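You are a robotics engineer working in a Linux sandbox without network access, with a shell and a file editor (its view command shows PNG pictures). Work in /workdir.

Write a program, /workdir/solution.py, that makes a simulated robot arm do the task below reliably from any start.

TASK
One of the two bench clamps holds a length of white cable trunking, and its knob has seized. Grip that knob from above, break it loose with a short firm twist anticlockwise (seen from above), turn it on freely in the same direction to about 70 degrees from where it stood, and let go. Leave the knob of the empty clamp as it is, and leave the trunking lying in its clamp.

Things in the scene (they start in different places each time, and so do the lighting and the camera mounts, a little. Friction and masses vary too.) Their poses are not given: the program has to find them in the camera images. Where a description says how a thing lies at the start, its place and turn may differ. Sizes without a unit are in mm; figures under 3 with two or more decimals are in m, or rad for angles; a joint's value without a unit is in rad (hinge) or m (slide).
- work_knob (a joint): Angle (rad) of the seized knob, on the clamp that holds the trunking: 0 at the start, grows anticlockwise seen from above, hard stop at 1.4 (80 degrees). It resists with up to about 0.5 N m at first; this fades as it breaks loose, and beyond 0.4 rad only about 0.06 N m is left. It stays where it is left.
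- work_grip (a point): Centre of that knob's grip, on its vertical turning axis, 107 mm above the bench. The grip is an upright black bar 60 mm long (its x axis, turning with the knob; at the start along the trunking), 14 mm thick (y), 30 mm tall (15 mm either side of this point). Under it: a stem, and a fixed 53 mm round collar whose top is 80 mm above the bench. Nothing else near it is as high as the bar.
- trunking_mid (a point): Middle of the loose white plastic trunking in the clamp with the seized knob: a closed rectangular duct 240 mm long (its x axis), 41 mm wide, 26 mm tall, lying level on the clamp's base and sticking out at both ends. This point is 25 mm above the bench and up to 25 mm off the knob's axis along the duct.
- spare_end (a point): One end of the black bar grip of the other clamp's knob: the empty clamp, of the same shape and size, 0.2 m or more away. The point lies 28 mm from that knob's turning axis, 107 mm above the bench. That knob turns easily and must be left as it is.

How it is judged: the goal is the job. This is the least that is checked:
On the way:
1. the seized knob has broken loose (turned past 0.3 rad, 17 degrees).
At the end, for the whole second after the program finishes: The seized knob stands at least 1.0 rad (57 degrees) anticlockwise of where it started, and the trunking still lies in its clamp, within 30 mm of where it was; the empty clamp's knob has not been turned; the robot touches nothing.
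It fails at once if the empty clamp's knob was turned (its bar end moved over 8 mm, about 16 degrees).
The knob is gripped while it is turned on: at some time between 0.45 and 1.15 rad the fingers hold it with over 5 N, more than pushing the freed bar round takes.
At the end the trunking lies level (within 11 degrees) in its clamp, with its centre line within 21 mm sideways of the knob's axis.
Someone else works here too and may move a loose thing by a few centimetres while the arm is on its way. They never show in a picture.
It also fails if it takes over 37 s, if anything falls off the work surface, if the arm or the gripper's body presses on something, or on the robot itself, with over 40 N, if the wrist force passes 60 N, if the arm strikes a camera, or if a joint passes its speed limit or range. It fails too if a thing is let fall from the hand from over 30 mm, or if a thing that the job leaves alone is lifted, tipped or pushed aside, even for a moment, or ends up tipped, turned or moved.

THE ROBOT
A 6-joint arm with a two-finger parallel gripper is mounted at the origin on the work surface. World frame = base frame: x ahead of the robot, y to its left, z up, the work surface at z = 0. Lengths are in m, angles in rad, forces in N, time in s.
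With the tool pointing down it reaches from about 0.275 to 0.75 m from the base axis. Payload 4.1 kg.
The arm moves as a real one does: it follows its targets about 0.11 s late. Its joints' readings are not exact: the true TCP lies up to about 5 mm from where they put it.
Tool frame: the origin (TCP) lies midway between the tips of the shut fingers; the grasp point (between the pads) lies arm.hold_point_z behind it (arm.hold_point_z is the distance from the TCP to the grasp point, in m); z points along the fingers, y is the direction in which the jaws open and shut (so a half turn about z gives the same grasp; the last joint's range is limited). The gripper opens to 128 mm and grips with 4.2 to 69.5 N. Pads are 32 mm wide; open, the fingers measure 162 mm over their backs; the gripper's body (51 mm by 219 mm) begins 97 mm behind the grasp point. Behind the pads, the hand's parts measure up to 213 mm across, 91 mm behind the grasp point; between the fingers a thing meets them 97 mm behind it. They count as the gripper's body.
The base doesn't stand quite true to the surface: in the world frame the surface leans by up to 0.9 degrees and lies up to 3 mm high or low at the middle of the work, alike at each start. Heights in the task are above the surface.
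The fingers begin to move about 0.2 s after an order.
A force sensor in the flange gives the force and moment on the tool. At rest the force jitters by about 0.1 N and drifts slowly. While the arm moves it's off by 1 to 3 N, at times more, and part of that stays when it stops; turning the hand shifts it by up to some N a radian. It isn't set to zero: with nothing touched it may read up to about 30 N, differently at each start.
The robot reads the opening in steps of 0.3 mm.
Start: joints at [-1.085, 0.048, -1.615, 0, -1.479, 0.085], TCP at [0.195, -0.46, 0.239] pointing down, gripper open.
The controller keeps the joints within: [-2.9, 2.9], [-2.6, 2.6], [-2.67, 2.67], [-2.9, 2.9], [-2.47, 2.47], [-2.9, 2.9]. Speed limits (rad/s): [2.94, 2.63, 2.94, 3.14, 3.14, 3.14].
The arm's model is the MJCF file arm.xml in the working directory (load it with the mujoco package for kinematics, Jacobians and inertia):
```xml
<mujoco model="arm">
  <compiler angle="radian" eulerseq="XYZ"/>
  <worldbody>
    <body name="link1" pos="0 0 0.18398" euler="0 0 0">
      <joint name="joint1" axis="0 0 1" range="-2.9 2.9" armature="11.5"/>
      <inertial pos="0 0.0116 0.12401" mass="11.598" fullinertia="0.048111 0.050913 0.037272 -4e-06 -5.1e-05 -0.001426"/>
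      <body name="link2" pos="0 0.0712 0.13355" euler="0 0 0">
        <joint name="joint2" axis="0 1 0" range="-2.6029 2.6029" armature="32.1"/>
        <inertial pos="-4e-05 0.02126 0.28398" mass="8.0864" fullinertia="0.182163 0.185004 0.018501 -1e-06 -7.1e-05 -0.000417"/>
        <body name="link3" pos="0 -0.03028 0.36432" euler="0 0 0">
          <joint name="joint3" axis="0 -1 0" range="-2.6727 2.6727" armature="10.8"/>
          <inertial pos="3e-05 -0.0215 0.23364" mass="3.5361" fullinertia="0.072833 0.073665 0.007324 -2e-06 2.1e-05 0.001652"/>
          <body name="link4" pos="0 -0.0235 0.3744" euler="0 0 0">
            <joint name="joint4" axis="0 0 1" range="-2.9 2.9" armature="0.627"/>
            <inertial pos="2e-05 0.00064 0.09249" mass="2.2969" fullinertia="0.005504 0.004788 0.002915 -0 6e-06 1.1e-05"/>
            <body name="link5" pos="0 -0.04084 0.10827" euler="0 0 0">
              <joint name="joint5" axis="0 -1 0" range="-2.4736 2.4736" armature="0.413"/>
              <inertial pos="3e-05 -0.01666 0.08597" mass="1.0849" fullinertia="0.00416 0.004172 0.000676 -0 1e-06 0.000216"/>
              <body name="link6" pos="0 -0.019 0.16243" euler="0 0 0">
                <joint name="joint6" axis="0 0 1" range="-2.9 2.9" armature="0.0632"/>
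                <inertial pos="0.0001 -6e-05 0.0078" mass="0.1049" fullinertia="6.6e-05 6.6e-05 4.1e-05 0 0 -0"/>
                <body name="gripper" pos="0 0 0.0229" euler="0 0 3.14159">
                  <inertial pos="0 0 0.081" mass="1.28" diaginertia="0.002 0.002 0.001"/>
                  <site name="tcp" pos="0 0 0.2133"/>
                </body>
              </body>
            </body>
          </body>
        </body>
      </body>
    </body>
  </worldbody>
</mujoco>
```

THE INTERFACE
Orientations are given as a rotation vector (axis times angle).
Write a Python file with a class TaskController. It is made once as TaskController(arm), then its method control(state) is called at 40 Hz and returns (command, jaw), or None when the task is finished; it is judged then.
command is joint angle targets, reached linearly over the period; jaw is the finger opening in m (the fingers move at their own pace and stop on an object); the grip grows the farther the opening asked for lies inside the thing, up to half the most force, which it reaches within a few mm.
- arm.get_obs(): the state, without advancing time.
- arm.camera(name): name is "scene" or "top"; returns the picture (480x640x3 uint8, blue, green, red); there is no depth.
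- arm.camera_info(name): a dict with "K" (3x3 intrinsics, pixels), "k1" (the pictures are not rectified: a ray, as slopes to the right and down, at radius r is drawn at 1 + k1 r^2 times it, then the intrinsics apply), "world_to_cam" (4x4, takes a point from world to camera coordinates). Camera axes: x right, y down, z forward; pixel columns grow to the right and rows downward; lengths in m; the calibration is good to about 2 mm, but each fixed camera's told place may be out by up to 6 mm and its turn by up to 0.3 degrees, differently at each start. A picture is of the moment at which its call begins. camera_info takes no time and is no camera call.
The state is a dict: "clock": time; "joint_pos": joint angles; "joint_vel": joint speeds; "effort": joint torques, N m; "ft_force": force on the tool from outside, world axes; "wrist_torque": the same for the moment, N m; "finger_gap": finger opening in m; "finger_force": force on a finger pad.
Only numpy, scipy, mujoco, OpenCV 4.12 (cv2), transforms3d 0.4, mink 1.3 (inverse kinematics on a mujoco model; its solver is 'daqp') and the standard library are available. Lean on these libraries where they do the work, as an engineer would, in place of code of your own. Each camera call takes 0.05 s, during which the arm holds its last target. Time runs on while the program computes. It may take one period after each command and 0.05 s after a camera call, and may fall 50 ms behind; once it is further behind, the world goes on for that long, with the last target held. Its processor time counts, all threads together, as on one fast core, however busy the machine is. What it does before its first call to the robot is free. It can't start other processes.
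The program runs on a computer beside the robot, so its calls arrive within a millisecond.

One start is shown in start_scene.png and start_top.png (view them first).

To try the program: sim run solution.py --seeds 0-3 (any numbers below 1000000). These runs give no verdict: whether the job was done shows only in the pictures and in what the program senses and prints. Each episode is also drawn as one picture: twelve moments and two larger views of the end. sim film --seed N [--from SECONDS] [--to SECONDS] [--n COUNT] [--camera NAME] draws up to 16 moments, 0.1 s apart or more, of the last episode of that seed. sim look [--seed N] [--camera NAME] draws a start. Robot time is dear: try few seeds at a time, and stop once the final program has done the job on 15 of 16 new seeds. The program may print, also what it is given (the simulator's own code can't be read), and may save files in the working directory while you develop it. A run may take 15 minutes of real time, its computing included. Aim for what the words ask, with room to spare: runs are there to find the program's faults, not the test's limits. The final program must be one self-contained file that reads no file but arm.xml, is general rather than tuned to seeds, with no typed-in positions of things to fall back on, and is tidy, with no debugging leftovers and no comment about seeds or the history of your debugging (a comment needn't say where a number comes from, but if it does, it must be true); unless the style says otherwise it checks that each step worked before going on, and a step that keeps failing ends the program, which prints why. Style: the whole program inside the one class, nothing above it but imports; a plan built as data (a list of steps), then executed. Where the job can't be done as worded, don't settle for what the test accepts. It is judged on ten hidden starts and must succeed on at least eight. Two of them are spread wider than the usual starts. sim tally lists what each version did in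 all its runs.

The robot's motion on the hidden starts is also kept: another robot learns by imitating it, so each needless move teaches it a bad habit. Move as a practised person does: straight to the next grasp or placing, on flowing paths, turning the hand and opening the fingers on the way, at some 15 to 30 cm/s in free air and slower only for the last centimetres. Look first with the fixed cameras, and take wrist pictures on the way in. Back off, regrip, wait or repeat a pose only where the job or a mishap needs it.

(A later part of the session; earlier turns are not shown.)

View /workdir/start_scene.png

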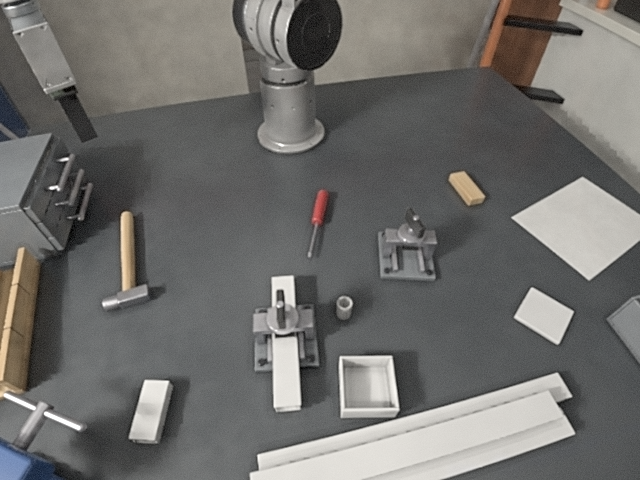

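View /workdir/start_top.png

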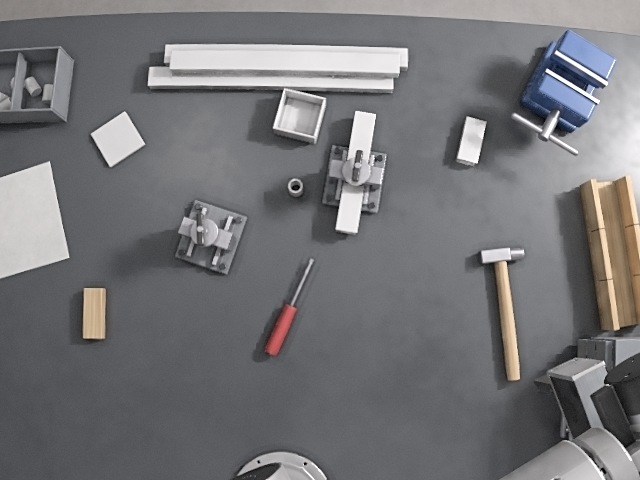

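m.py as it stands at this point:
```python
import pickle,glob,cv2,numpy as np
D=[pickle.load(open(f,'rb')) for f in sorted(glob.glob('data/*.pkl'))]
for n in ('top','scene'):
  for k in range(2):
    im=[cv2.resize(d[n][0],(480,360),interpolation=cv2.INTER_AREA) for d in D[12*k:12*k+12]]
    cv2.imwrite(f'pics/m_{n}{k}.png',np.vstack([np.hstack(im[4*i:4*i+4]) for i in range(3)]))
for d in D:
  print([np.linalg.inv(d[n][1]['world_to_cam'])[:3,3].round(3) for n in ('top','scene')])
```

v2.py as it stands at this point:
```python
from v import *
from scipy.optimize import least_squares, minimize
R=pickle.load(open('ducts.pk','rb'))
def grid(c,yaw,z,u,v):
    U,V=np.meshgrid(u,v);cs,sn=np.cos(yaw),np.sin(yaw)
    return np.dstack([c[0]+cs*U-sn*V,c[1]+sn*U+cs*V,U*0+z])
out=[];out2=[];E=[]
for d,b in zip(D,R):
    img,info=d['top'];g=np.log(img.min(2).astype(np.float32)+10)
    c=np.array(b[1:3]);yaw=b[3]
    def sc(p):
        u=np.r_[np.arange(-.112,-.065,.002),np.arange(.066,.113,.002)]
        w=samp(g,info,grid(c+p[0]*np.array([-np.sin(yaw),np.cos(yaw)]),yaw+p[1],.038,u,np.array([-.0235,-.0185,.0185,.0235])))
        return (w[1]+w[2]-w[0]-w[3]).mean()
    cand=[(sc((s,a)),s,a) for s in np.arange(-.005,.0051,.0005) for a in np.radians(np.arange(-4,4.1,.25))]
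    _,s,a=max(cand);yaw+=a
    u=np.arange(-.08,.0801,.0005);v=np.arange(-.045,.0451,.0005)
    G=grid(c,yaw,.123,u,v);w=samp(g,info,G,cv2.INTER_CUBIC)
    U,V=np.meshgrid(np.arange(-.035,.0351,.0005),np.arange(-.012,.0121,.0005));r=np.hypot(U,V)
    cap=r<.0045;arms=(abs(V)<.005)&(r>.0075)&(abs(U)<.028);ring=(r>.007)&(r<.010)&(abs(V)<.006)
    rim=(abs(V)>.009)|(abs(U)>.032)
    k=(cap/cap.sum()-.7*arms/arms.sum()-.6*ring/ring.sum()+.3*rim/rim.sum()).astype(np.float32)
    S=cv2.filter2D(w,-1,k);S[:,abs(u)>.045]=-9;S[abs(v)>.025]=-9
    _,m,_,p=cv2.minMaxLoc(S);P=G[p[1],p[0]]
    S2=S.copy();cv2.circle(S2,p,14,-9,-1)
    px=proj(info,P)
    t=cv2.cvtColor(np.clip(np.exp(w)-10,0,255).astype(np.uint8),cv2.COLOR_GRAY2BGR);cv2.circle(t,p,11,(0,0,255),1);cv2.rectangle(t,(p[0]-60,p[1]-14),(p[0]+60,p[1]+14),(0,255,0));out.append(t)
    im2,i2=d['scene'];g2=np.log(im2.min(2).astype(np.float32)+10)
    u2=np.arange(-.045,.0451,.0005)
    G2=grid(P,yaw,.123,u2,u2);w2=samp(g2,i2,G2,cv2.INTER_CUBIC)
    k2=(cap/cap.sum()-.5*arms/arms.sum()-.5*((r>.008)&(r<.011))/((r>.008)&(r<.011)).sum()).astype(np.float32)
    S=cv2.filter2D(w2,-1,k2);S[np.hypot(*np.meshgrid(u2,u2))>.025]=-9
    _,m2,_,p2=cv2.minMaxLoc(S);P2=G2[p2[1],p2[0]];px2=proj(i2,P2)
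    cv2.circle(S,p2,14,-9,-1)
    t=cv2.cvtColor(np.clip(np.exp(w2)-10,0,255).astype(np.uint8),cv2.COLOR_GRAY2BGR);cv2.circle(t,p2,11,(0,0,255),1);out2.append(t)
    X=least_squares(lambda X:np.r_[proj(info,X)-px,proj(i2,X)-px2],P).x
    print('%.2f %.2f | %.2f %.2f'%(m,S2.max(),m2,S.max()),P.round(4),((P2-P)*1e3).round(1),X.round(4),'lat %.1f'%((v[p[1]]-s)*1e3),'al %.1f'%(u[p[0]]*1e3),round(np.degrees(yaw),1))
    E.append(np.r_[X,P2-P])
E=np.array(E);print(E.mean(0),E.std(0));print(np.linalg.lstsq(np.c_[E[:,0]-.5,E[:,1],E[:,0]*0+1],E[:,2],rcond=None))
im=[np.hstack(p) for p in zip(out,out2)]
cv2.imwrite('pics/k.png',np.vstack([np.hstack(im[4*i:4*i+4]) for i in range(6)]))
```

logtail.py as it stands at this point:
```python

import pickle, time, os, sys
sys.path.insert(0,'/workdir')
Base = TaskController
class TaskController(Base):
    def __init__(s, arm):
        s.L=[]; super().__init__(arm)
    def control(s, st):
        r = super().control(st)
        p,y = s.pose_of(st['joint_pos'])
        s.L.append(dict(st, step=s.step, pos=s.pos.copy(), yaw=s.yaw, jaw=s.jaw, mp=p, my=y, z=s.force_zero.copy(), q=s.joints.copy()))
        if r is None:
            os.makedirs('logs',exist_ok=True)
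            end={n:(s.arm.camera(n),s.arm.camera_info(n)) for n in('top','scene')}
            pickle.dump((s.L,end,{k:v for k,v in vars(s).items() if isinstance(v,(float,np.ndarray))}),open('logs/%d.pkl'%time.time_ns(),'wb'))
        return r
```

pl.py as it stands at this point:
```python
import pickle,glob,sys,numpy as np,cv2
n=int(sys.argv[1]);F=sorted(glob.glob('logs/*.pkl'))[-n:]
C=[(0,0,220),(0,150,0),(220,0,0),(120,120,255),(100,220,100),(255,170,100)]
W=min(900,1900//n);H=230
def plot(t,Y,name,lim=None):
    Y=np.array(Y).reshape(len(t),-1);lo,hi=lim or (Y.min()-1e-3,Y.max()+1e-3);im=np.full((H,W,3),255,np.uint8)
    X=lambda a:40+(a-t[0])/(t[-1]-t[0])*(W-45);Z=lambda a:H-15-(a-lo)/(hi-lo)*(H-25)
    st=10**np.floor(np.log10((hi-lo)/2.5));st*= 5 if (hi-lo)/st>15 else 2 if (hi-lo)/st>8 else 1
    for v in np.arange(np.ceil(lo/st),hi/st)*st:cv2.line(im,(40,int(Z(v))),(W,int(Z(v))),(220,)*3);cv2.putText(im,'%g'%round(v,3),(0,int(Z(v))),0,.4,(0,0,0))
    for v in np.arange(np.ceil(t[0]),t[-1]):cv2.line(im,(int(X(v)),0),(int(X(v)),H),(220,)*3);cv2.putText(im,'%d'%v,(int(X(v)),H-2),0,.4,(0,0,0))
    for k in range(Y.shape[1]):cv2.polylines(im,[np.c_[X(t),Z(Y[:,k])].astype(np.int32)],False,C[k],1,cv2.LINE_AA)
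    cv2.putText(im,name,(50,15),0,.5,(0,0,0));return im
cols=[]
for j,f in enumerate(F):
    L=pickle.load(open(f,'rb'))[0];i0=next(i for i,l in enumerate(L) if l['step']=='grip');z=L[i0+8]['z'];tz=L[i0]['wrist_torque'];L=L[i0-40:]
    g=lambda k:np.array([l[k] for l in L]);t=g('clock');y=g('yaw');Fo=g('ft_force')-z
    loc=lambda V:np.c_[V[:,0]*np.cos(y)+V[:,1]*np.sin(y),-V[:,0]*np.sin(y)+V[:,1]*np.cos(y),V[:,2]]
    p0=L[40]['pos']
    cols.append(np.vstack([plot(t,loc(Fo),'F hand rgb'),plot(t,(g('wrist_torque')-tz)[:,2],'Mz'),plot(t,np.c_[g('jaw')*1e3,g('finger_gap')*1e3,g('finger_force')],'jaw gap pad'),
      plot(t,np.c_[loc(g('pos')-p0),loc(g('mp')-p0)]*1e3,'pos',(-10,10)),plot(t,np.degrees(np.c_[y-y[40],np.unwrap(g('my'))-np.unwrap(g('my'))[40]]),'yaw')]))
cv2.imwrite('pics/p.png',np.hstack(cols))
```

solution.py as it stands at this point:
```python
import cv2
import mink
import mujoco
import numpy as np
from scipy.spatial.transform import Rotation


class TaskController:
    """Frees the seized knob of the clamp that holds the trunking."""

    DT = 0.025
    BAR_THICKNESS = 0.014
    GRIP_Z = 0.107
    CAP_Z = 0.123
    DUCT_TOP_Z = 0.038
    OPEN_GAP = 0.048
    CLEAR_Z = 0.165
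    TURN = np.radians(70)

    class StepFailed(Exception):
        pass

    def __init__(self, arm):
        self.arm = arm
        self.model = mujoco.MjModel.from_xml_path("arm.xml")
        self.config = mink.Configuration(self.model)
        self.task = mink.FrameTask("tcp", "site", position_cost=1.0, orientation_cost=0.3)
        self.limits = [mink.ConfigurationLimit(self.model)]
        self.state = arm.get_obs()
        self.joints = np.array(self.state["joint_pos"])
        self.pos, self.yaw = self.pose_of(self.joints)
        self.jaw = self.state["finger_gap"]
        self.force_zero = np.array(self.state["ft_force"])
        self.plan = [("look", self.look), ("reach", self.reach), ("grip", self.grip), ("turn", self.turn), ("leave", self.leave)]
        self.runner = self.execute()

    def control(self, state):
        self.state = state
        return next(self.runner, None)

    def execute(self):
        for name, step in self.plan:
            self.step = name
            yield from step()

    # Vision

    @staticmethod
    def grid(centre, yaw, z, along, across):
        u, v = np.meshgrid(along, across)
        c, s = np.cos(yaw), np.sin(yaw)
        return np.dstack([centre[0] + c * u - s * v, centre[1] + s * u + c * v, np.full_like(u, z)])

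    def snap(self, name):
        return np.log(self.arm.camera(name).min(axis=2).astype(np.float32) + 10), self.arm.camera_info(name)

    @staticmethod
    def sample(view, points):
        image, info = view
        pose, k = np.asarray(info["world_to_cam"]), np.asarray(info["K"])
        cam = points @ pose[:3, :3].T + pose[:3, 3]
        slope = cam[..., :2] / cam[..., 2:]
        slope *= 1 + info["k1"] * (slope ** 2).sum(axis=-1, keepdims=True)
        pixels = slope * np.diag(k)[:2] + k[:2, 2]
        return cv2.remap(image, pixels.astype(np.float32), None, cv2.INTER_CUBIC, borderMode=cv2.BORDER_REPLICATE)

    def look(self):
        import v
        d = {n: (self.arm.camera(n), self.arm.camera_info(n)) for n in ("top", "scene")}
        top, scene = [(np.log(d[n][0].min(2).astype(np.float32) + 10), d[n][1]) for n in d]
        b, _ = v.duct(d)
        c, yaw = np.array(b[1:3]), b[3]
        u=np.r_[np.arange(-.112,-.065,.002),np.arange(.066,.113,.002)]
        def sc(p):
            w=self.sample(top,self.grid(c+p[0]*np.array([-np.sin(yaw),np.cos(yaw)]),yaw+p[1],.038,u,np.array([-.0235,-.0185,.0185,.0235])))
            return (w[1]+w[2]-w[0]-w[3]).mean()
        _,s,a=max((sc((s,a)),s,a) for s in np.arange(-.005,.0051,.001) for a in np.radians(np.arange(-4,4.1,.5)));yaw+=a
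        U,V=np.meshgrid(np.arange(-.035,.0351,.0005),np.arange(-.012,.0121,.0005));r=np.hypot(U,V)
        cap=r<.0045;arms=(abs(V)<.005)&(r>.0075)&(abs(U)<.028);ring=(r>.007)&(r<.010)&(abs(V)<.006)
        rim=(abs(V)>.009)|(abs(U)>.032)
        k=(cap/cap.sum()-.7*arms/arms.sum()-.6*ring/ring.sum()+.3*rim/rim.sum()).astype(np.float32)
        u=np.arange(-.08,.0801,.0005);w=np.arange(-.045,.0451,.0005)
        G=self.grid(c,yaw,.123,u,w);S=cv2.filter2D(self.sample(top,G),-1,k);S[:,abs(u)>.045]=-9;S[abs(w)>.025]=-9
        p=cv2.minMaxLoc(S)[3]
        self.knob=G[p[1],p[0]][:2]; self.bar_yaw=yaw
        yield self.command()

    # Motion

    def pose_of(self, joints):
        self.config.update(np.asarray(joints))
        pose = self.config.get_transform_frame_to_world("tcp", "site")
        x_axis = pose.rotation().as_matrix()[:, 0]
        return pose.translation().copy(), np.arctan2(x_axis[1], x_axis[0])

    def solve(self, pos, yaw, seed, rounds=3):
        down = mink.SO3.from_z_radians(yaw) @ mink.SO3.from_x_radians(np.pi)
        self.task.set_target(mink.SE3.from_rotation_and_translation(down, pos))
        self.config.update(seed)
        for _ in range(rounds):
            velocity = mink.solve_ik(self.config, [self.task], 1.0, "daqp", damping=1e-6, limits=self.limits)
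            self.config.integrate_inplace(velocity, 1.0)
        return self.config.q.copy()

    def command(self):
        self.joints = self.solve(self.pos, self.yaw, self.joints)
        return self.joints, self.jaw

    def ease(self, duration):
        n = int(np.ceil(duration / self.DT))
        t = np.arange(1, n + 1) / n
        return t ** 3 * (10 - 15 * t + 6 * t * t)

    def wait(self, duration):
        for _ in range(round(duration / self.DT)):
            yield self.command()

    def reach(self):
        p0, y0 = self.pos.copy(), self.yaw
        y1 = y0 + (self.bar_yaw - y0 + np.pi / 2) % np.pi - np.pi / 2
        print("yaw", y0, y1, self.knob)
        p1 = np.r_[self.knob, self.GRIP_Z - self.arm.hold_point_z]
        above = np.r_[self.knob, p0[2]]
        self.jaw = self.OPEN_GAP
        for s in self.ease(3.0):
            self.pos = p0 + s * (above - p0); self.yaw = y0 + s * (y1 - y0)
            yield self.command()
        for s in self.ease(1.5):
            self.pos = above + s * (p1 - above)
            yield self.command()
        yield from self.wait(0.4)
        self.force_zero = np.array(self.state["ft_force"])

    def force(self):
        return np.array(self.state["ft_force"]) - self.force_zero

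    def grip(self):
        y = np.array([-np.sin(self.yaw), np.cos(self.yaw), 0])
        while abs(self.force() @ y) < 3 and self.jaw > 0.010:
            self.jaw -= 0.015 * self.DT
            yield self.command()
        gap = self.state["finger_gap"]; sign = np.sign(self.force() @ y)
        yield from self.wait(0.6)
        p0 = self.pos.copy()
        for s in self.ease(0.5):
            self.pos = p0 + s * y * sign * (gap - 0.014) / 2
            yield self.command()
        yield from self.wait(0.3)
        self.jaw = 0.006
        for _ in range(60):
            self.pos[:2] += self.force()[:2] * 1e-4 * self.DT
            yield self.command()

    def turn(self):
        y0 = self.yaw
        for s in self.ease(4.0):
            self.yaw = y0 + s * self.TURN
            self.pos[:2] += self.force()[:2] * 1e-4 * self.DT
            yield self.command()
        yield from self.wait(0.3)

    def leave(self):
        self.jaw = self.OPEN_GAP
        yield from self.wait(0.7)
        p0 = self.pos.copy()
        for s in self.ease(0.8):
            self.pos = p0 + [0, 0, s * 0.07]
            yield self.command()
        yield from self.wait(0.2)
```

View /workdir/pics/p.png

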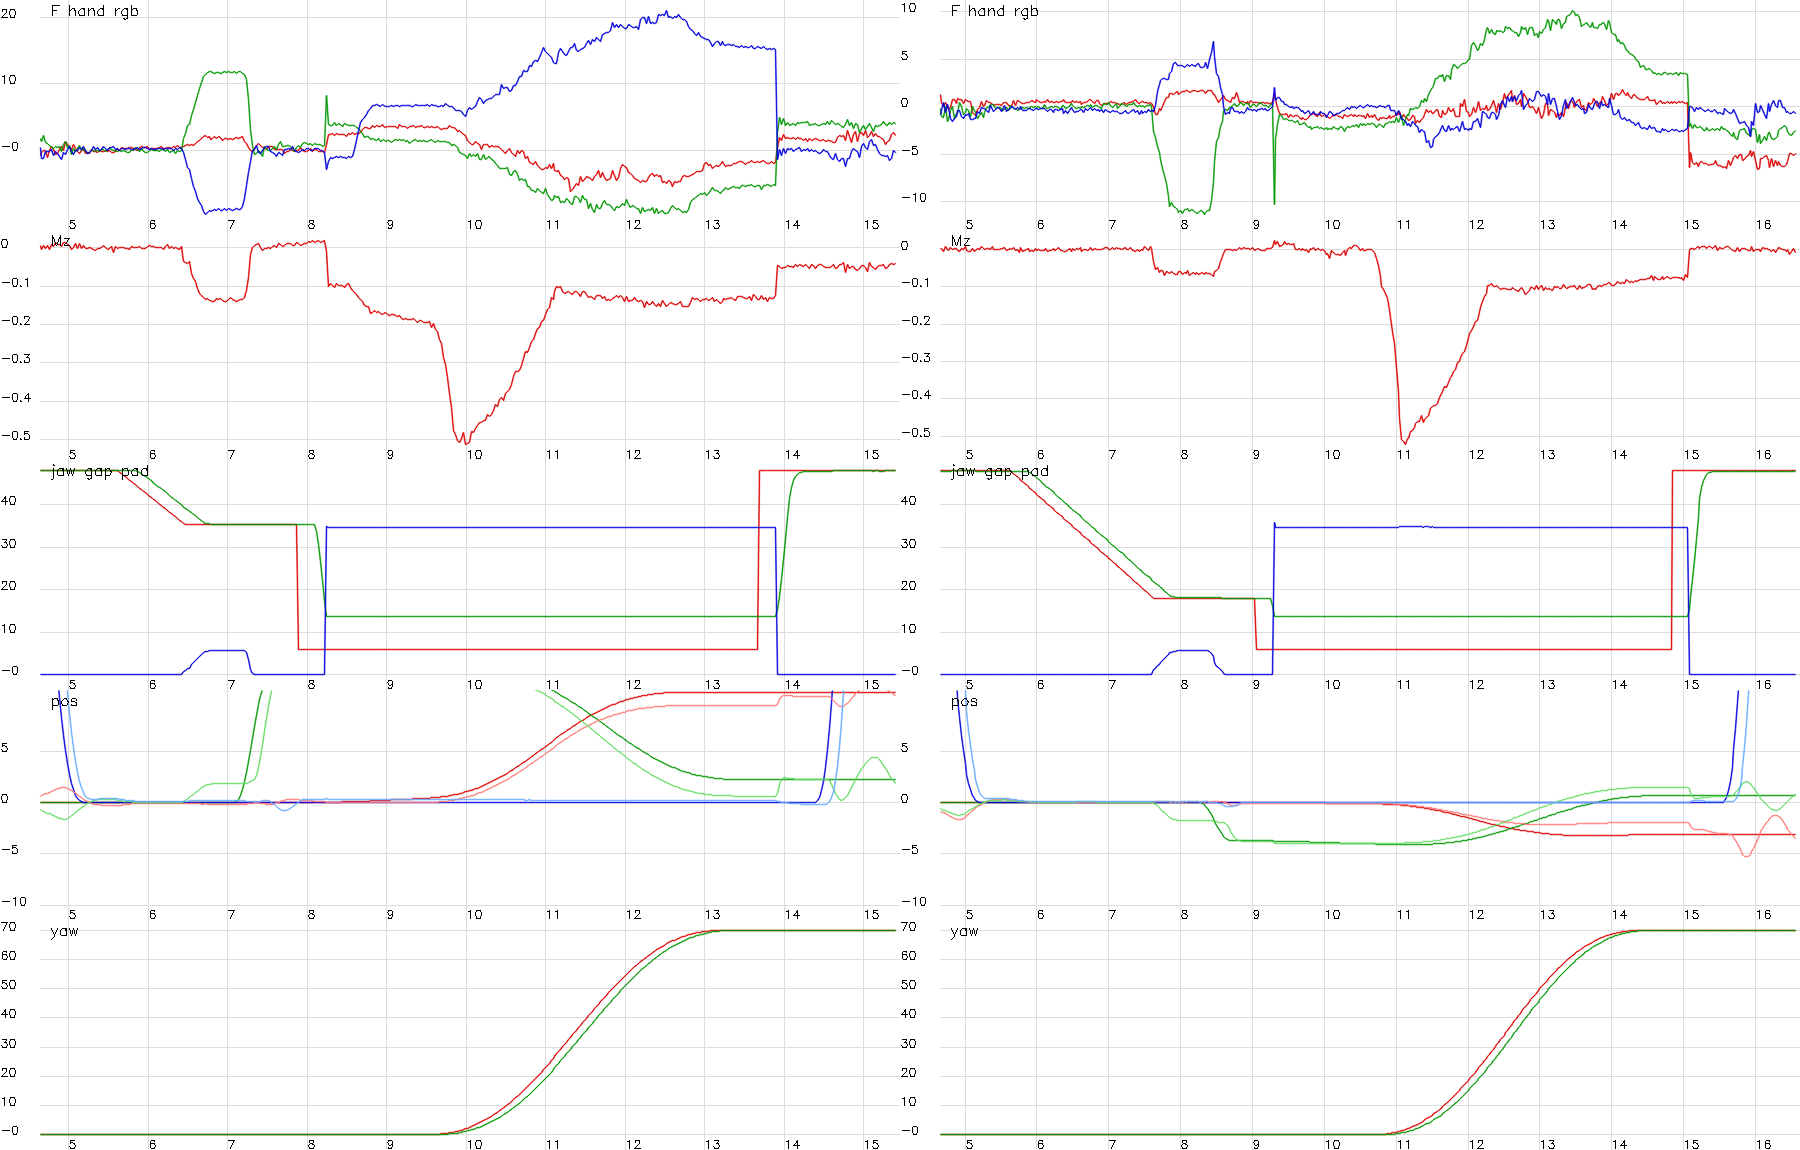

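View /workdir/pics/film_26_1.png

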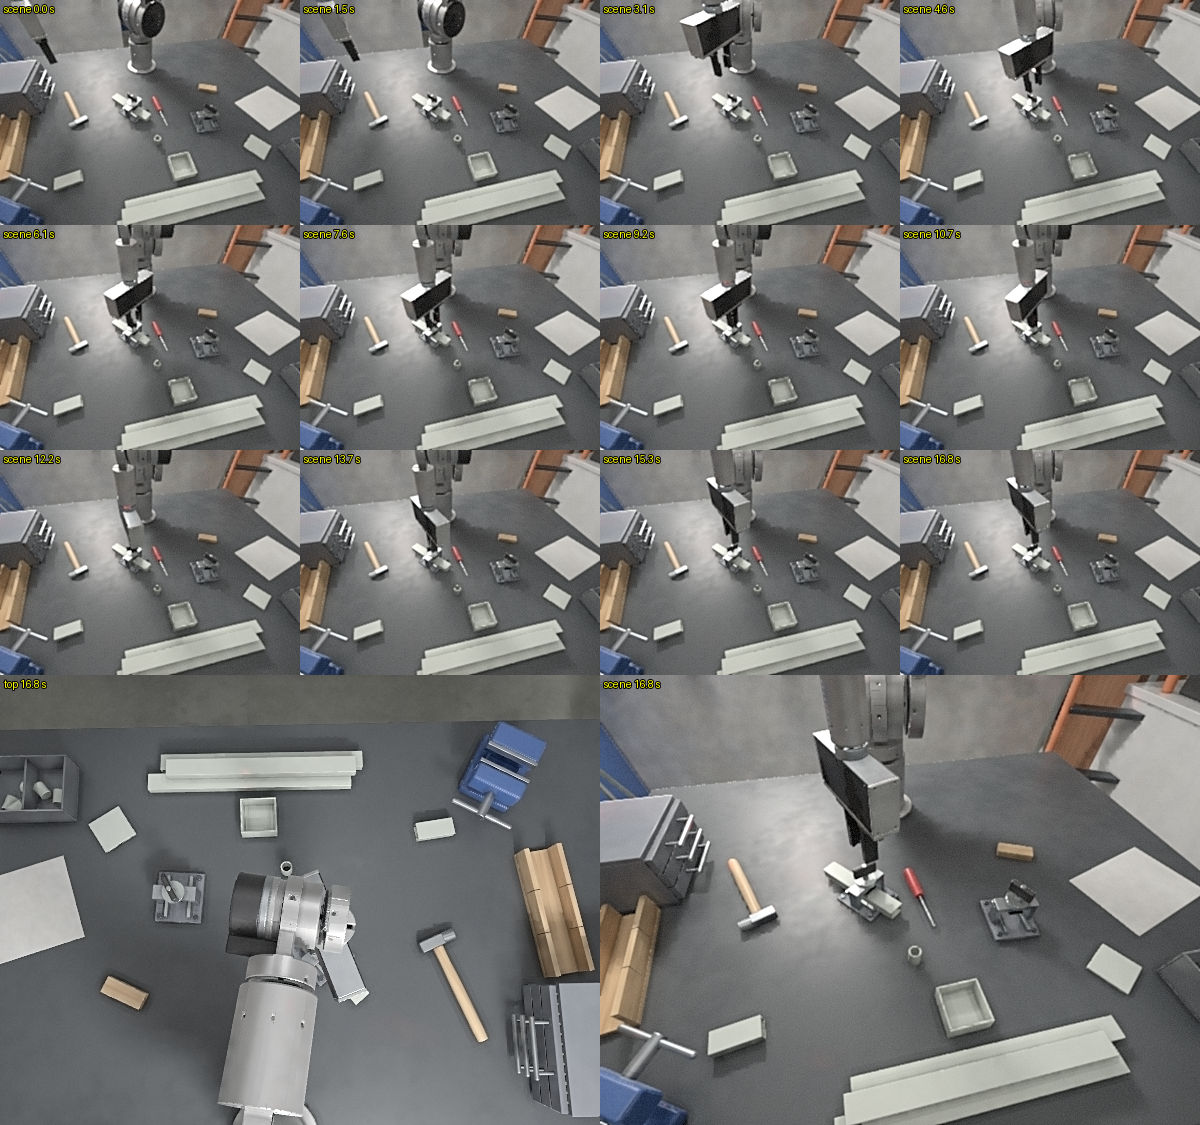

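```bash
cd /workdir; cat > b.py <<'E'
import pickle,glob,sys,numpy as np
np.set_printoptions(precision=2,suppress=True)
for f in sorted(glob.glob('logs/*.pkl'))[-int(sys.argv[1]):]:
    L=pickle.load(open(f,'rb'))[0];i0=next(i for i,l in enumerate(L) if l['step']=='grip')
    for i in (3,i0+5,len(L)-4):
        F=np.mean([l['ft_force'] for l in L[i-3:i+4]],0);M=np.mean([l['wrist_torque'] for l in L[i-3:i+4]],0);y=L[i]['my'];c,s=np.cos(y),np.sin(y)
        print(round(y,2),F,np.array([c*F[0]+s*F[1],-s*F[0]+c*F[1]]),M)
    print()
E
python3 b.py 2
```

```text
-1.17 [ 0.73 -5.91 -2.48] [ 5.73 -1.63] [ 0.01  0.   -0.  ]
-2.45 [-3.71 -5.47 -2.  ] [6.34 1.86] [-0.01 -0.01  0.06]
-1.23 [ 0.98 -5.65 -2.99] [ 5.65 -0.97] [ 0.02 -0.    0.01]

-1.17 [ 3.31  5.81 -9.67] [-4.06  5.31] [ 0.18 -0.02  0.05]
-0.05 [-2.15  3.78 -9.82] [-2.35  3.66] [0.04 0.1  0.03]
1.17 [ -2.33  -2.   -10.1 ] [-2.75  1.36] [-0.13 -0.01  0.03]
```

```bash
cd /workdir; cat > solution.py <<'E'
import cv2
import mink
import mujoco
import numpy as np
from scipy.interpolate import BSpline
from scipy.ndimage import uniform_filter1d


class TaskController:
    """Frees the seized knob of the clamp that holds the trunking.

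    The fixed cameras find the trunking and the bright cap on the knob's axis. What error
    is left is taken up by touch: the hand yields to the knob while it grips and turns it.
    The hand always points down, so its pose is a TCP position and the yaw of its x axis.
    """

    DT = 0.025
    TRIES = 3

    # The things (m).
    DUCT_TOP_Z = 0.038
    GRIP_Z = 0.107
    CAP_Z = 0.123
    BAR_THICKNESS = 0.014

    # Free motion (m, s).
    CRUISE_SPEED = 0.28
    LANDING_SPEED = 0.05
    ACCELERATION = 0.7
    TRAVEL_Z = 0.20
    CLEAR_Z = 0.16

    # Gripping (m, s, N).
    OPEN_GAP = 0.064
    NEAR_GAP = 0.042
    SQUEEZE_GAP = 0.004
    FAST_CLOSING = 0.12
    SLOW_CLOSING = 0.032
    YIELD_RATE = np.array([5e-4, 5e-4, 6e-5])  # m/s per N, along the bar, across it, up

    # Turning (rad, s).
    LOOSE_ANGLE = 0.42
    FINAL_ANGLE = np.radians(70)
    TWIST_SPEED = 0.75
    FREE_SPEED = 0.9
    TURN_ACCELERATION = 3.0

    class StepFailed(Exception):
        """A step's check did not pass; the message says why."""

    def __init__(self, arm):
        self.arm = arm
        self.model = mujoco.MjModel.from_xml_path("arm.xml")
        self.config = mink.Configuration(self.model)
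        self.tcp_task = mink.FrameTask("tcp", "site", position_cost=1.0, orientation_cost=0.3)
        self.limits = [mink.ConfigurationLimit(self.model)]

        self.state = arm.get_obs()
        self.joints = np.array(self.state["joint_pos"])
        self.pos, self.yaw = self.pose_of(self.joints)
        self.lookout = (self.pos.copy(), self.yaw)
        self.jaw = self.state["finger_gap"]
        self.turn_speed = 0.0
        self.knob = self.bar_yaw = self.grip_yaw = None
        self.zero_wrench()

        look_again = [self.let_go, self.withdraw, self.clear_the_view, self.find_knob]
        regrip = [self.let_go, self.grip]
        # Each step: its name, its action, and what to do before trying it again.
        self.plan = [
            ("find the knob", self.find_knob, []),
            ("reach", self.reach, look_again),
            ("grip", self.grip, look_again + [self.reach]),
            ("break loose", self.break_loose, regrip),
            ("turn on", self.turn_on, regrip),
            ("let go", self.let_go, []),
            ("withdraw", self.withdraw, []),
        ]
        self.commands = self.execute()

    def control(self, state):
        self.state = state
        return next(self.commands, None)

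    def execute(self):
        """Runs the plan. Every action is a generator that yields one command per period."""
        for name, action, recovery in self.plan:
            for attempt in range(self.TRIES):
                try:
                    for part in (recovery if attempt else []) + [action]:
                        yield from part()
                    break
                except self.StepFailed as reason:
                    print(f"'{name}' failed: {reason}")
            else:
                print(f"Giving up: '{name}' failed {self.TRIES} times.")
                yield from self.get_clear()
                return
        print(f"Done: the knob was turned {np.degrees(self.turned()):.0f} degrees and let go.")

    def check(self, condition, reason):
        if not condition:
            raise self.StepFailed(reason)

    # ---- Steps ----

    def find_knob(self):
        top, side = self.snap("top"), self.snap("scene")
        yield self.command()
        middle, yaw, score = self.find_duct(top)
        self.check(score > 0.35, "no trunking seen")
        self.bar_yaw = self.refine_duct_yaw(top, middle, yaw)
        self.knob, score = self.find_cap(top, middle, along=0.045, across=0.022)
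        self.check(score > 0.25, "no knob seen over the trunking")
        # The cameras' mounting errors are independent, so two sightings beat one.
        second, score = self.find_cap(side, self.knob, along=0.022, across=0.022)
        if score > 0.15:
            self.knob = (self.knob + second) / 2

    def reach(self):
        """One curve to the knob that ends straight down, with the fingers astride the bar."""
        # Of the two like grasps, take the one that centres the turn in the last joint's range.
        centred = np.arctan2(self.knob[1], self.knob[0]) - self.FINAL_ANGLE / 2
        self.grip_yaw = centred + self.wrap(2 * (self.bar_yaw - centred)) / 2
        goal = np.r_[self.knob, self.GRIP_Z - self.arm.hold_point_z]
        path = [self.pos, self.midway(self.pos, goal), np.r_[self.knob, self.TRAVEL_Z],
                np.r_[self.knob, self.GRIP_Z], goal]
        self.jaw = self.OPEN_GAP
        for command in self.follow(path, self.grip_yaw, landing=0.025):
            if self.pos[2] > self.CLEAR_Z:
                self.zero_wrench()
            self.check(np.linalg.norm(self.force()) < 15, "the hand met something on the way down")
            yield command
        yield from self.wait_for(lambda: self.position_error() < 0.003, "the knob is out of reach")

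    def grip(self):
        """Closes on the bar. If one finger arrives first, it stays put and the hand moves over."""
        while self.jaw > self.NEAR_GAP:
            self.jaw -= self.FAST_CLOSING * self.DT
            yield self.command()
        self.zero_wrench()
        shift, settled = None, 0
        for _ in range(round(3.0 / self.DT)):
            gap, force = self.state["finger_gap"], self.force()
            self.jaw -= self.SLOW_CLOSING * self.DT
            if self.jaw < self.BAR_THICKNESS - 0.002:
                self.jaw = self.SQUEEZE_GAP
            if shift is None and self.state["finger_force"] > 0.3 and abs(force[1]) > 1.5:
                shift = np.sign(force[1]) * max(gap - self.BAR_THICKNESS, 0) / 2
            if shift is not None:
                most = self.SLOW_CLOSING / 2 * self.DT
                step = np.clip(shift, -most, most)
                shift -= step
                self.pos = self.pos + self.heading(self.yaw)[:, 1] * step
                self.give_way()
            self.check(gap > self.BAR_THICKNESS - 0.005, "the fingers closed on nothing")
            settled = settled + 1 if self.holding() and np.linalg.norm(force[:2]) < 8 else 0
            if settled == 3:
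                return
            yield self.command()
        raise self.StepFailed(f"no settled grip on the bar (gap {gap * 1000:.0f} mm)")

    def break_loose(self):
        yield from self.turn(self.LOOSE_ANGLE, self.TWIST_SPEED)

    def turn_on(self):
        yield from self.turn(self.FINAL_ANGLE - np.radians(1), self.FREE_SPEED)

    def let_go(self):
        self.turn_speed = 0.0
        self.jaw = self.OPEN_GAP
        yield from self.wait_for(
            lambda: self.state["finger_gap"] > self.NEAR_GAP and self.state["finger_force"] < 0.5,
            "the fingers did not come free")

    def withdraw(self):
        if self.pos[2] < self.CLEAR_Z:
            above = np.r_[self.pos[:2], self.CLEAR_Z]
            yield from self.follow([self.pos, (self.pos + above) / 2, above], self.yaw)
        yield from self.wait_for(lambda: self.position_error() < 0.003, "the hand did not rise")

    def clear_the_view(self):
        goal, yaw = self.lookout
        yield from self.follow([self.pos, self.midway(self.pos, goal), goal], yaw)

    def get_clear(self):
        for action in (self.let_go, self.withdraw):
            try:
                yield from action()
            except self.StepFailed as reason:
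                print(f"Could not get clear: {reason}")
                return

    # ---- Motion ----

    def turn(self, angle, speed):
        """Turns until the knob has passed `angle`, braking only for the final angle."""
        for _ in range(round(4.0 / self.DT)):
            self.check(self.holding(), "the bar slipped in the fingers")
            if self.turned() >= angle:
                return
            self.check(abs(self.twist()) < 1.5, "the knob will not turn")
            left = max(self.grip_yaw + self.FINAL_ANGLE - self.yaw, 0.0)
            # Side load means the hand is off the knob's axis: slow down so that it can follow.
            ease = np.interp(np.linalg.norm(self.force()[:2]), [12, 30], [1.0, 0.1])
            self.turn_speed = min(self.turn_speed + self.TURN_ACCELERATION * self.DT, speed * ease,
                                  np.sqrt(2 * self.TURN_ACCELERATION * left))
            self.yaw += min(self.turn_speed * self.DT, left)
            self.give_way()
            yield self.command()
        raise self.StepFailed(f"the knob stopped at {np.degrees(self.turned()):.0f} degrees")

    def give_way(self):
        """Lets the hand drift with the force on it, ignoring the sensor's first newton."""
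        force = self.force()
        force -= np.clip(force, -1.0, 1.0)
        self.pos = self.pos + self.heading(self.yaw) @ (self.YIELD_RATE * force) * self.DT

    def midway(self, start, goal):
        """A control point at travel height, swung out so that the path passes wide of the base."""
        middle = (start[:2] + goal[:2]) / 2
        radius = (np.linalg.norm(start[:2]) + np.linalg.norm(goal[:2])) / 2
        return np.r_[middle * radius / np.linalg.norm(middle), max(start[2], goal[2], self.TRAVEL_Z)]

    def follow(self, control_points, yaw, landing=0.0):
        """Flies a spline from rest to rest, slowly for the last `landing` metres."""
        knots = np.r_[0, 0, np.linspace(0, 1, len(control_points) - 1), 1, 1]
        points = BSpline(knots, np.array(control_points), 2)(np.linspace(0, 1, 400))
        arc = np.r_[0, np.cumsum(np.linalg.norm(np.diff(points, axis=0), axis=1))]
        length = arc[-1]
        left = length - arc
        braking = np.sqrt(self.LANDING_SPEED ** 2 + 2 * self.ACCELERATION * np.maximum(left - landing, 0))
        speed = np.minimum(np.sqrt(2 * self.ACCELERATION * np.minimum(arc, left)), braking)
        speed = np.clip(speed, 0.01, self.CRUISE_SPEED)
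        times = np.r_[0, np.cumsum(2 * np.diff(arc) / (speed[1:] + speed[:-1]))]
        ticks = np.arange(-2 * self.DT, times[-1] + 3 * self.DT, self.DT)
        progress = uniform_filter1d(np.interp(ticks, times, arc), 5, mode="nearest")

        # The hand has finished turning by the time it comes down among the knobs.
        turn_time = np.interp(length - 3 * landing, arc, times)
        share = np.clip(ticks / max(turn_time, self.DT), 0, 1)
        yaws = self.yaw + (yaw - self.yaw) * share ** 2 * (3 - 2 * share)
        for distance, self.yaw in zip(progress, yaws):
            self.pos = np.array([np.interp(distance, arc, axis) for axis in points.T])
            yield self.command()

    def wait_for(self, condition, reason):
        for _ in range(round(1.5 / self.DT)):
            if condition():
                return
            yield self.command()
        raise self.StepFailed(reason)

    def command(self):
        """The joint targets and jaw opening for the wanted hand pose."""
        down = mink.SO3.from_z_radians(self.yaw) @ mink.SO3.from_x_radians(np.pi)
        self.tcp_task.set_target(mink.SE3.from_rotation_and_translation(down, self.pos))
        self.config.update(self.joints)
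        for _ in range(2):
            step = mink.solve_ik(self.config, [self.tcp_task], 1.0, "daqp", damping=1e-5, limits=self.limits)
            self.config.integrate_inplace(step, 1.0)
        most = 2.3 * self.DT
        self.joints = self.joints + np.clip(self.config.q - self.joints, -most, most)
        return self.joints, self.jaw

    # ---- Sensing ----

    @staticmethod
    def wrap(angle):
        return (angle + np.pi) % (2 * np.pi) - np.pi

    @staticmethod
    def heading(yaw):
        return mink.SO3.from_z_radians(yaw).as_matrix()

    def pose_of(self, joints):
        self.config.update(np.asarray(joints))
        pose = self.config.get_transform_frame_to_world("tcp", "site")
        x_axis = pose.rotation().as_matrix()[:, 0]
        return pose.translation().copy(), np.arctan2(x_axis[1], x_axis[0])

    def position_error(self):
        return np.linalg.norm(self.pose_of(self.state["joint_pos"])[0] - self.pos)

    def turned(self):
        return self.wrap(self.pose_of(self.state["joint_pos"])[1] - self.grip_yaw)

    def holding(self):
        """True with the pads flat on the bar, so that the knob's angle is the hand's."""
        return abs(self.state["finger_gap"] - self.BAR_THICKNESS) < 0.002 and self.state["finger_force"] > 20

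    def raw_force(self):
        """Force along the bar, across it and up: most of the sensor's offset turns with the hand."""
        return self.heading(self.pose_of(self.state["joint_pos"])[1]).T @ self.state["ft_force"]

    def zero_wrench(self):
        self.force_zero = self.raw_force()
        self.twist_zero = self.state["wrist_torque"][2]

    def force(self):
        return self.raw_force() - self.force_zero

    def twist(self):
        return self.state["wrist_torque"][2] - self.twist_zero

    # ---- Vision ----

    def snap(self, name):
        """A view: log whiteness, whose differences hardly change with the light, and calibration."""
        whiteness = self.arm.camera(name).min(axis=2).astype(np.float32)
        return np.log(whiteness + 10), self.arm.camera_info(name)

    @staticmethod
    def grid(centre, yaw, z, along, across):
        """World points on a level plane; columns run along `yaw`, rows across it."""
        u, v = np.meshgrid(along, across)
        c, s = np.cos(yaw), np.sin(yaw)
        return np.dstack([centre[0] + c * u - s * v, centre[1] + s * u + c * v, np.full_like(u, z)])

    @staticmethod
    def sample(view, points):
        """What a camera sees at a grid of world points."""
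        image, info = view
        pose, k = np.asarray(info["world_to_cam"]), np.asarray(info["K"])
        cam = points @ pose[:3, :3].T + pose[:3, 3]
        slope = cam[..., :2] / cam[..., 2:]
        slope *= 1 + info["k1"] * (slope ** 2).sum(axis=-1, keepdims=True)
        pixels = (slope * np.diag(k)[:2] + k[:2, 2]).astype(np.float32)
        return cv2.remap(image, pixels, None, cv2.INTER_LINEAR, borderMode=cv2.BORDER_REPLICATE)

    @staticmethod
    def shifted(image, columns, rows):
        return np.roll(image, (-rows, -columns), axis=(0, 1))

    def find_duct(self, view):
        """Searches the arm's reach for two white duct ends in line: (middle, yaw, score)."""
        cell = 0.004
        span = np.arange(-0.76, 0.76, cell)
        points = self.grid((0, 0), 0, self.DUCT_TOP_Z, span[span > 0], span)
        plan = cv2.blur(self.sample(view, points), (3, 3))
        radius = np.hypot(points[..., 0], points[..., 1])
        in_reach = ((radius > 0.24) & (radius < 0.78)).astype(np.uint8)

        # Pairs of (along, across) offsets: a spot on the duct, and a darker one just off it.
        pairs = [((end * along, side * 0.010), (end * along, side * 0.034))
                 for end in (-1, 1) for side in (-1, 1) for along in (0.075, 0.092, 0.108)]
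        pairs += [((end * 0.110, 0), (end * 0.133, 0)) for end in (-1, 1)]
        found = []
        for yaw in np.radians(np.arange(-90, 90, 4)):
            offsets = np.rint(np.array(pairs) @ self.heading(yaw)[:2, :2].T / cell).astype(int)
            contrast = np.array([self.shifted(plan, *on) - self.shifted(plan, *off) for on, off in offsets])
            score = (contrast.min(axis=0) + contrast.mean(axis=0)) / 2
            _, best, _, (column, row) = cv2.minMaxLoc(score, in_reach)
            found.append((points[row, column, :2], yaw, best))
        return max(found, key=lambda candidate: candidate[2])

    def refine_duct_yaw(self, view, middle, yaw):
        """Turns the duct's outline until its long sides lie on the sharpest edges."""
        along = np.arange(0.066, 0.113, 0.003)
        across = np.arange(-0.032, 0.0321, 0.0005)
        yaws = yaw + np.radians(np.arange(-5, 5.1, 0.25))
        width = round(0.041 / 0.0005)
        sharpness = []
        for candidate in yaws:
            points = self.grid(middle, candidate, self.DUCT_TOP_Z, np.r_[-along, along], across)
            profile = self.sample(view, points).mean(axis=1)
            rise = profile[8:] - profile[:-8]
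            sharpness.append(np.max(rise[:-width] - rise[width:]))
        return yaws[np.argmax(sharpness)]

    def find_cap(self, view, centre, along, across):
        """Finds the bright cap between the bar's two dark arms near `centre`: (place, score)."""
        cell, margin = 0.001, 32
        u = np.arange(-round(along / cell) - margin, round(along / cell) + margin + 1) * cell
        v = np.arange(-round(across / cell) - margin, round(across / cell) + margin + 1) * cell
        points = self.grid(centre, self.bar_yaw, self.CAP_Z, u, v)
        patch = self.sample(view, points)
        cap, arm, near = cv2.GaussianBlur(patch, (0, 0), 2.0), cv2.blur(patch, (17, 7)), cv2.blur(patch, (3, 3))
        arms = np.maximum(self.shifted(arm, 17, 0), self.shifted(arm, -17, 0))
        ring = np.mean([self.shifted(near, round(9 * np.cos(a)), round(9 * np.sin(a)))
                        for a in np.radians(np.arange(0, 360, 30))], axis=0)
        score = np.minimum(cap - arms, cap - ring) + 0.25 * (cap - arms)
        inside = np.s_[margin:-margin, margin:-margin]
        _, best, _, (column, row) = cv2.minMaxLoc(score[inside])
        return points[inside][row, column, :2], best
E
cat > off.py <<'E'
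import pickle,glob,numpy as np,time,cv2
from solution import TaskController as T
cv2.setNumThreads(1)
class A:
    hold_point_z=.0115
    def __init__(s,d):s.d=d
    def get_obs(s):return s.d['obs']
    def camera(s,n):return s.d[n][0]
    def camera_info(s,n):return s.d[n][1]
out=[]
for f in sorted(glob.glob('data/*.pkl')):
    d=pickle.load(open(f,'rb'));c=T(A(d));t=time.process_time()
    top,side=c.snap('top'),c.snap('scene');m,y,s=c.find_duct(top);c.bar_yaw=c.refine_duct_yaw(top,m,y);k,s1=c.find_cap(top,m,.045,.022);k2,s2=c.find_cap(side,k,.022,.022)
    print('%.2f %.2f %.2f'%(s,s1,s2),k.round(4),((k2-k)*1e3).round(1),np.degrees([y,c.bar_yaw]).round(1),round(time.process_time()-t,2))
    u=np.arange(-.04,.04,.0005)
    for v,kk in((top,k),(side,k2)):
        w=np.clip(np.exp(c.sample(v,c.grid(kk,c.bar_yaw,.123,u,u[30:-30])))-10,0,255).astype(np.uint8);w=cv2.cvtColor(w,8);cv2.circle(w,(80,50),12,(0,0,255));out.append(w)
out+= [out[0]*0]*(-len(out)%12)
cv2.imwrite('pics/k.png',np.vstack([np.hstack(out[i:i+12]) for i in range(0,len(out),12)]))
E
python3 off.py
```

View /workdir/pics/k.png

```text
0.77 0.78 0.83 [0.439  0.2438] [-11.    0.5] [-2.  -2.8] 0.16
0.72 0.69 0.53 [ 0.4095 -0.105 ] [10.6 -8.1] [38.  39.5] 0.16
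0.84 0.64 0.73 [0.5694 0.2644] [-1.7  5.4] [-30. -28.] 0.18
0.76 0.77 0.69 [0.492  0.2679] [-5.  -1.1] [2.  1.5] 0.15
0.76 0.58 0.73 [ 0.4541 -0.2101] [3.8 3.2] [-14.  -13.3] 0.14
0.81 0.68 0.60 [ 0.557  -0.2373] [ 3.5 -3.5] [10.   8.2] 0.14
0.69 0.71 0.79 [0.4913 0.1726] [ 9.5 -2.5] [10.   9.2] 0.14
0.82 0.59 0.40 [ 0.4996 -0.074 ] [1.4 1.7] [-14.  -12.3] 0.16
0.79 0.77 0.84 [0.457  0.2429] [ 7. -0.] [ 2.  -0.2] 0.14
0.80 0.72 0.87 [ 0.569  -0.2118] [-8.   0.6] [-6. -4.] 0.15
0.72 0.70 0.97 [0.5934 0.1789] [ 6.5 -2.7] [-22.  -22.8] 0.15
0.73 0.68 0.77 [ 0.5873 -0.0559] [-6.5 -2.9] [18. 16.] 0.15
0.72 0.68 0.60 [0.5992 0.0807] [-0.2  2.8] [-42.  -41.5] 0.15
0.79 0.71 1.03 [ 0.5551 -0.2009] [ 5.1 -0.2] [-14.  -13.5] 0.15
0.76 0.68 0.70 [ 0.5758 -0.1368] [ 1.6 -2.7] [50. 49.] 0.15
0.79 0.73 0.84 [ 0.5008 -0.3377] [12.2 13.8] [6.  3.5] 0.13
0.70 0.69 0.87 [0.5192 0.3239] [ 3.5 -9.2] [-6. -3.] 0.16
0.67 0.63 0.73 [0.575  0.1848] [10.3 -6.6] [2.  2.5] 0.15
0.74 0.53 0.67 [ 0.4559 -0.305 ] [9.1 2.5] [-58.  -56.3] 0.15
0.78 0.64 0.65 [ 0.4091 -0.2702] [-6.1 -3.8] [-22.  -24.8] 0.15
0.72 0.61 0.90 [ 0.6269 -0.279 ] [0. 2.] [-2.  -1.2] 0.15
0.73 0.64 0.68 [0.5202 0.2579] [-8.8 -6. ] [-14.  -14.8] 0.15
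0.80 0.75 0.47 [ 0.512  -0.2205] [1.1 5.3] [10.  10.5] 0.15
0.82 0.79 0.39 [0.512  0.1035] [-2.   2.5] [-34. -33.] 0.17
```

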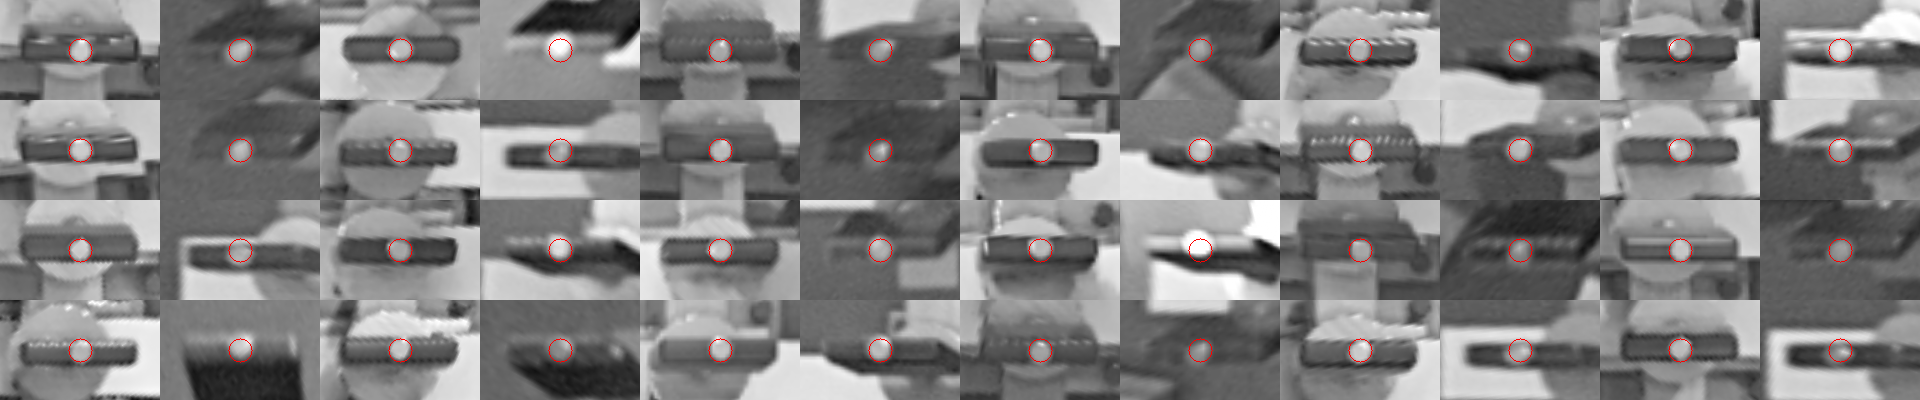

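```bash
cd /workdir; cat > logtail.py <<'E'

import pickle, time, os
Base = TaskController
class Spy:
    def __init__(s,a): s.a=a; s.shots={}; s.hold_point_z=a.hold_point_z; s.get_obs=a.get_obs; s.camera_info=a.camera_info
    def camera(s,n):
        im=s.a.camera(n); s.shots.setdefault(n,(im,s.a.camera_info(n))); return im
def named(n):
    def f(s):
        s.step=n
        yield from getattr(Base,n)(s)
    return f
class TaskController(Base):
    def __init__(s, arm):
        s.L=[]; super().__init__(Spy(arm))
    def control(s, st):
        r = super().control(st)
        p,y = s.pose_of(st['joint_pos'])
        s.L.append(dict(st, step=s.step, pos=s.pos.copy(), yaw=s.yaw, jaw=s.jaw, mp=p, my=y, F=s.force(), M=s.twist(), q=s.joints.copy()))
        if r is None:
            os.makedirs('logs',exist_ok=True)
            end={n:(s.arm.camera(n),s.arm.camera_info(n)) for n in('top','scene')}
            print('knob',s.knob.round(4),'yaw',round(np.degrees(s.bar_yaw),1),'left off by',((s.pos[:2]-s.knob)*1e3).round(1))
            pickle.dump((s.L,end,s.arm.shots,s.knob,s.bar_yaw),open('logs/%d.pkl'%time.time_ns(),'wb'))
        return r
for n in 'find_knob reach grip break_loose turn_on let_go withdraw clear_the_view'.split(): setattr(TaskController,n,named(n))
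E
sed -i "s/z=L\[i0+8\]\['z'\];//; s/Fo=g('ft_force')-z/Fo=g('F')/; s/loc(Fo)/Fo/" pl.py
cat solution.py logtail.py > dbg.py; sim run dbg.py --seeds 0-2; python3 pl.py 3
```

View /workdir/pics/p.png

```text
seed 0: ran (9.87 s, 0.1 s of it while the program computed)
  peaks (forces smoothed over 0.04 s; joint_speed as a share of its limit): {'wrist_N': 10.41, 'joint_speed': 0.29}
  printed:
    Done: the knob was turned 70 degrees and let go.
    knob [0.4336 0.2436] yaw -2.8 left off by [ 1.2 -5. ]
seed 1: ran (8.57 s, 0.09 s of it while the program computed)
  peaks (forces smoothed over 0.04 s; joint_speed as a share of its limit): {'wrist_N': 14.44, 'joint_speed': 0.31}
  printed:
    Done: the knob was turned 70 degrees and let go.
    knob [ 0.4148 -0.109 ] yaw 39.5 left off by [-1.1 -3.6]
seed 2: ran (10.01 s, 0.08 s of it while the program computed)
  peaks (forces smoothed over 0.04 s; joint_speed as a share of its limit): {'wrist_N': 9.67, 'joint_speed': 0.28}
  printed:
    Done: the knob was turned 70 degrees and let go.
    knob [0.4895 0.2673] yaw 1.5 left off by [-1.5 -2.5]
seed 0 drawn, picture: /workdir/pics/film_29_0.png
seed 1 drawn, picture: /workdir/pics/film_29_1.png
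seed 2 drawn, picture: /workdir/pics/film_29_2.png
3 run
```

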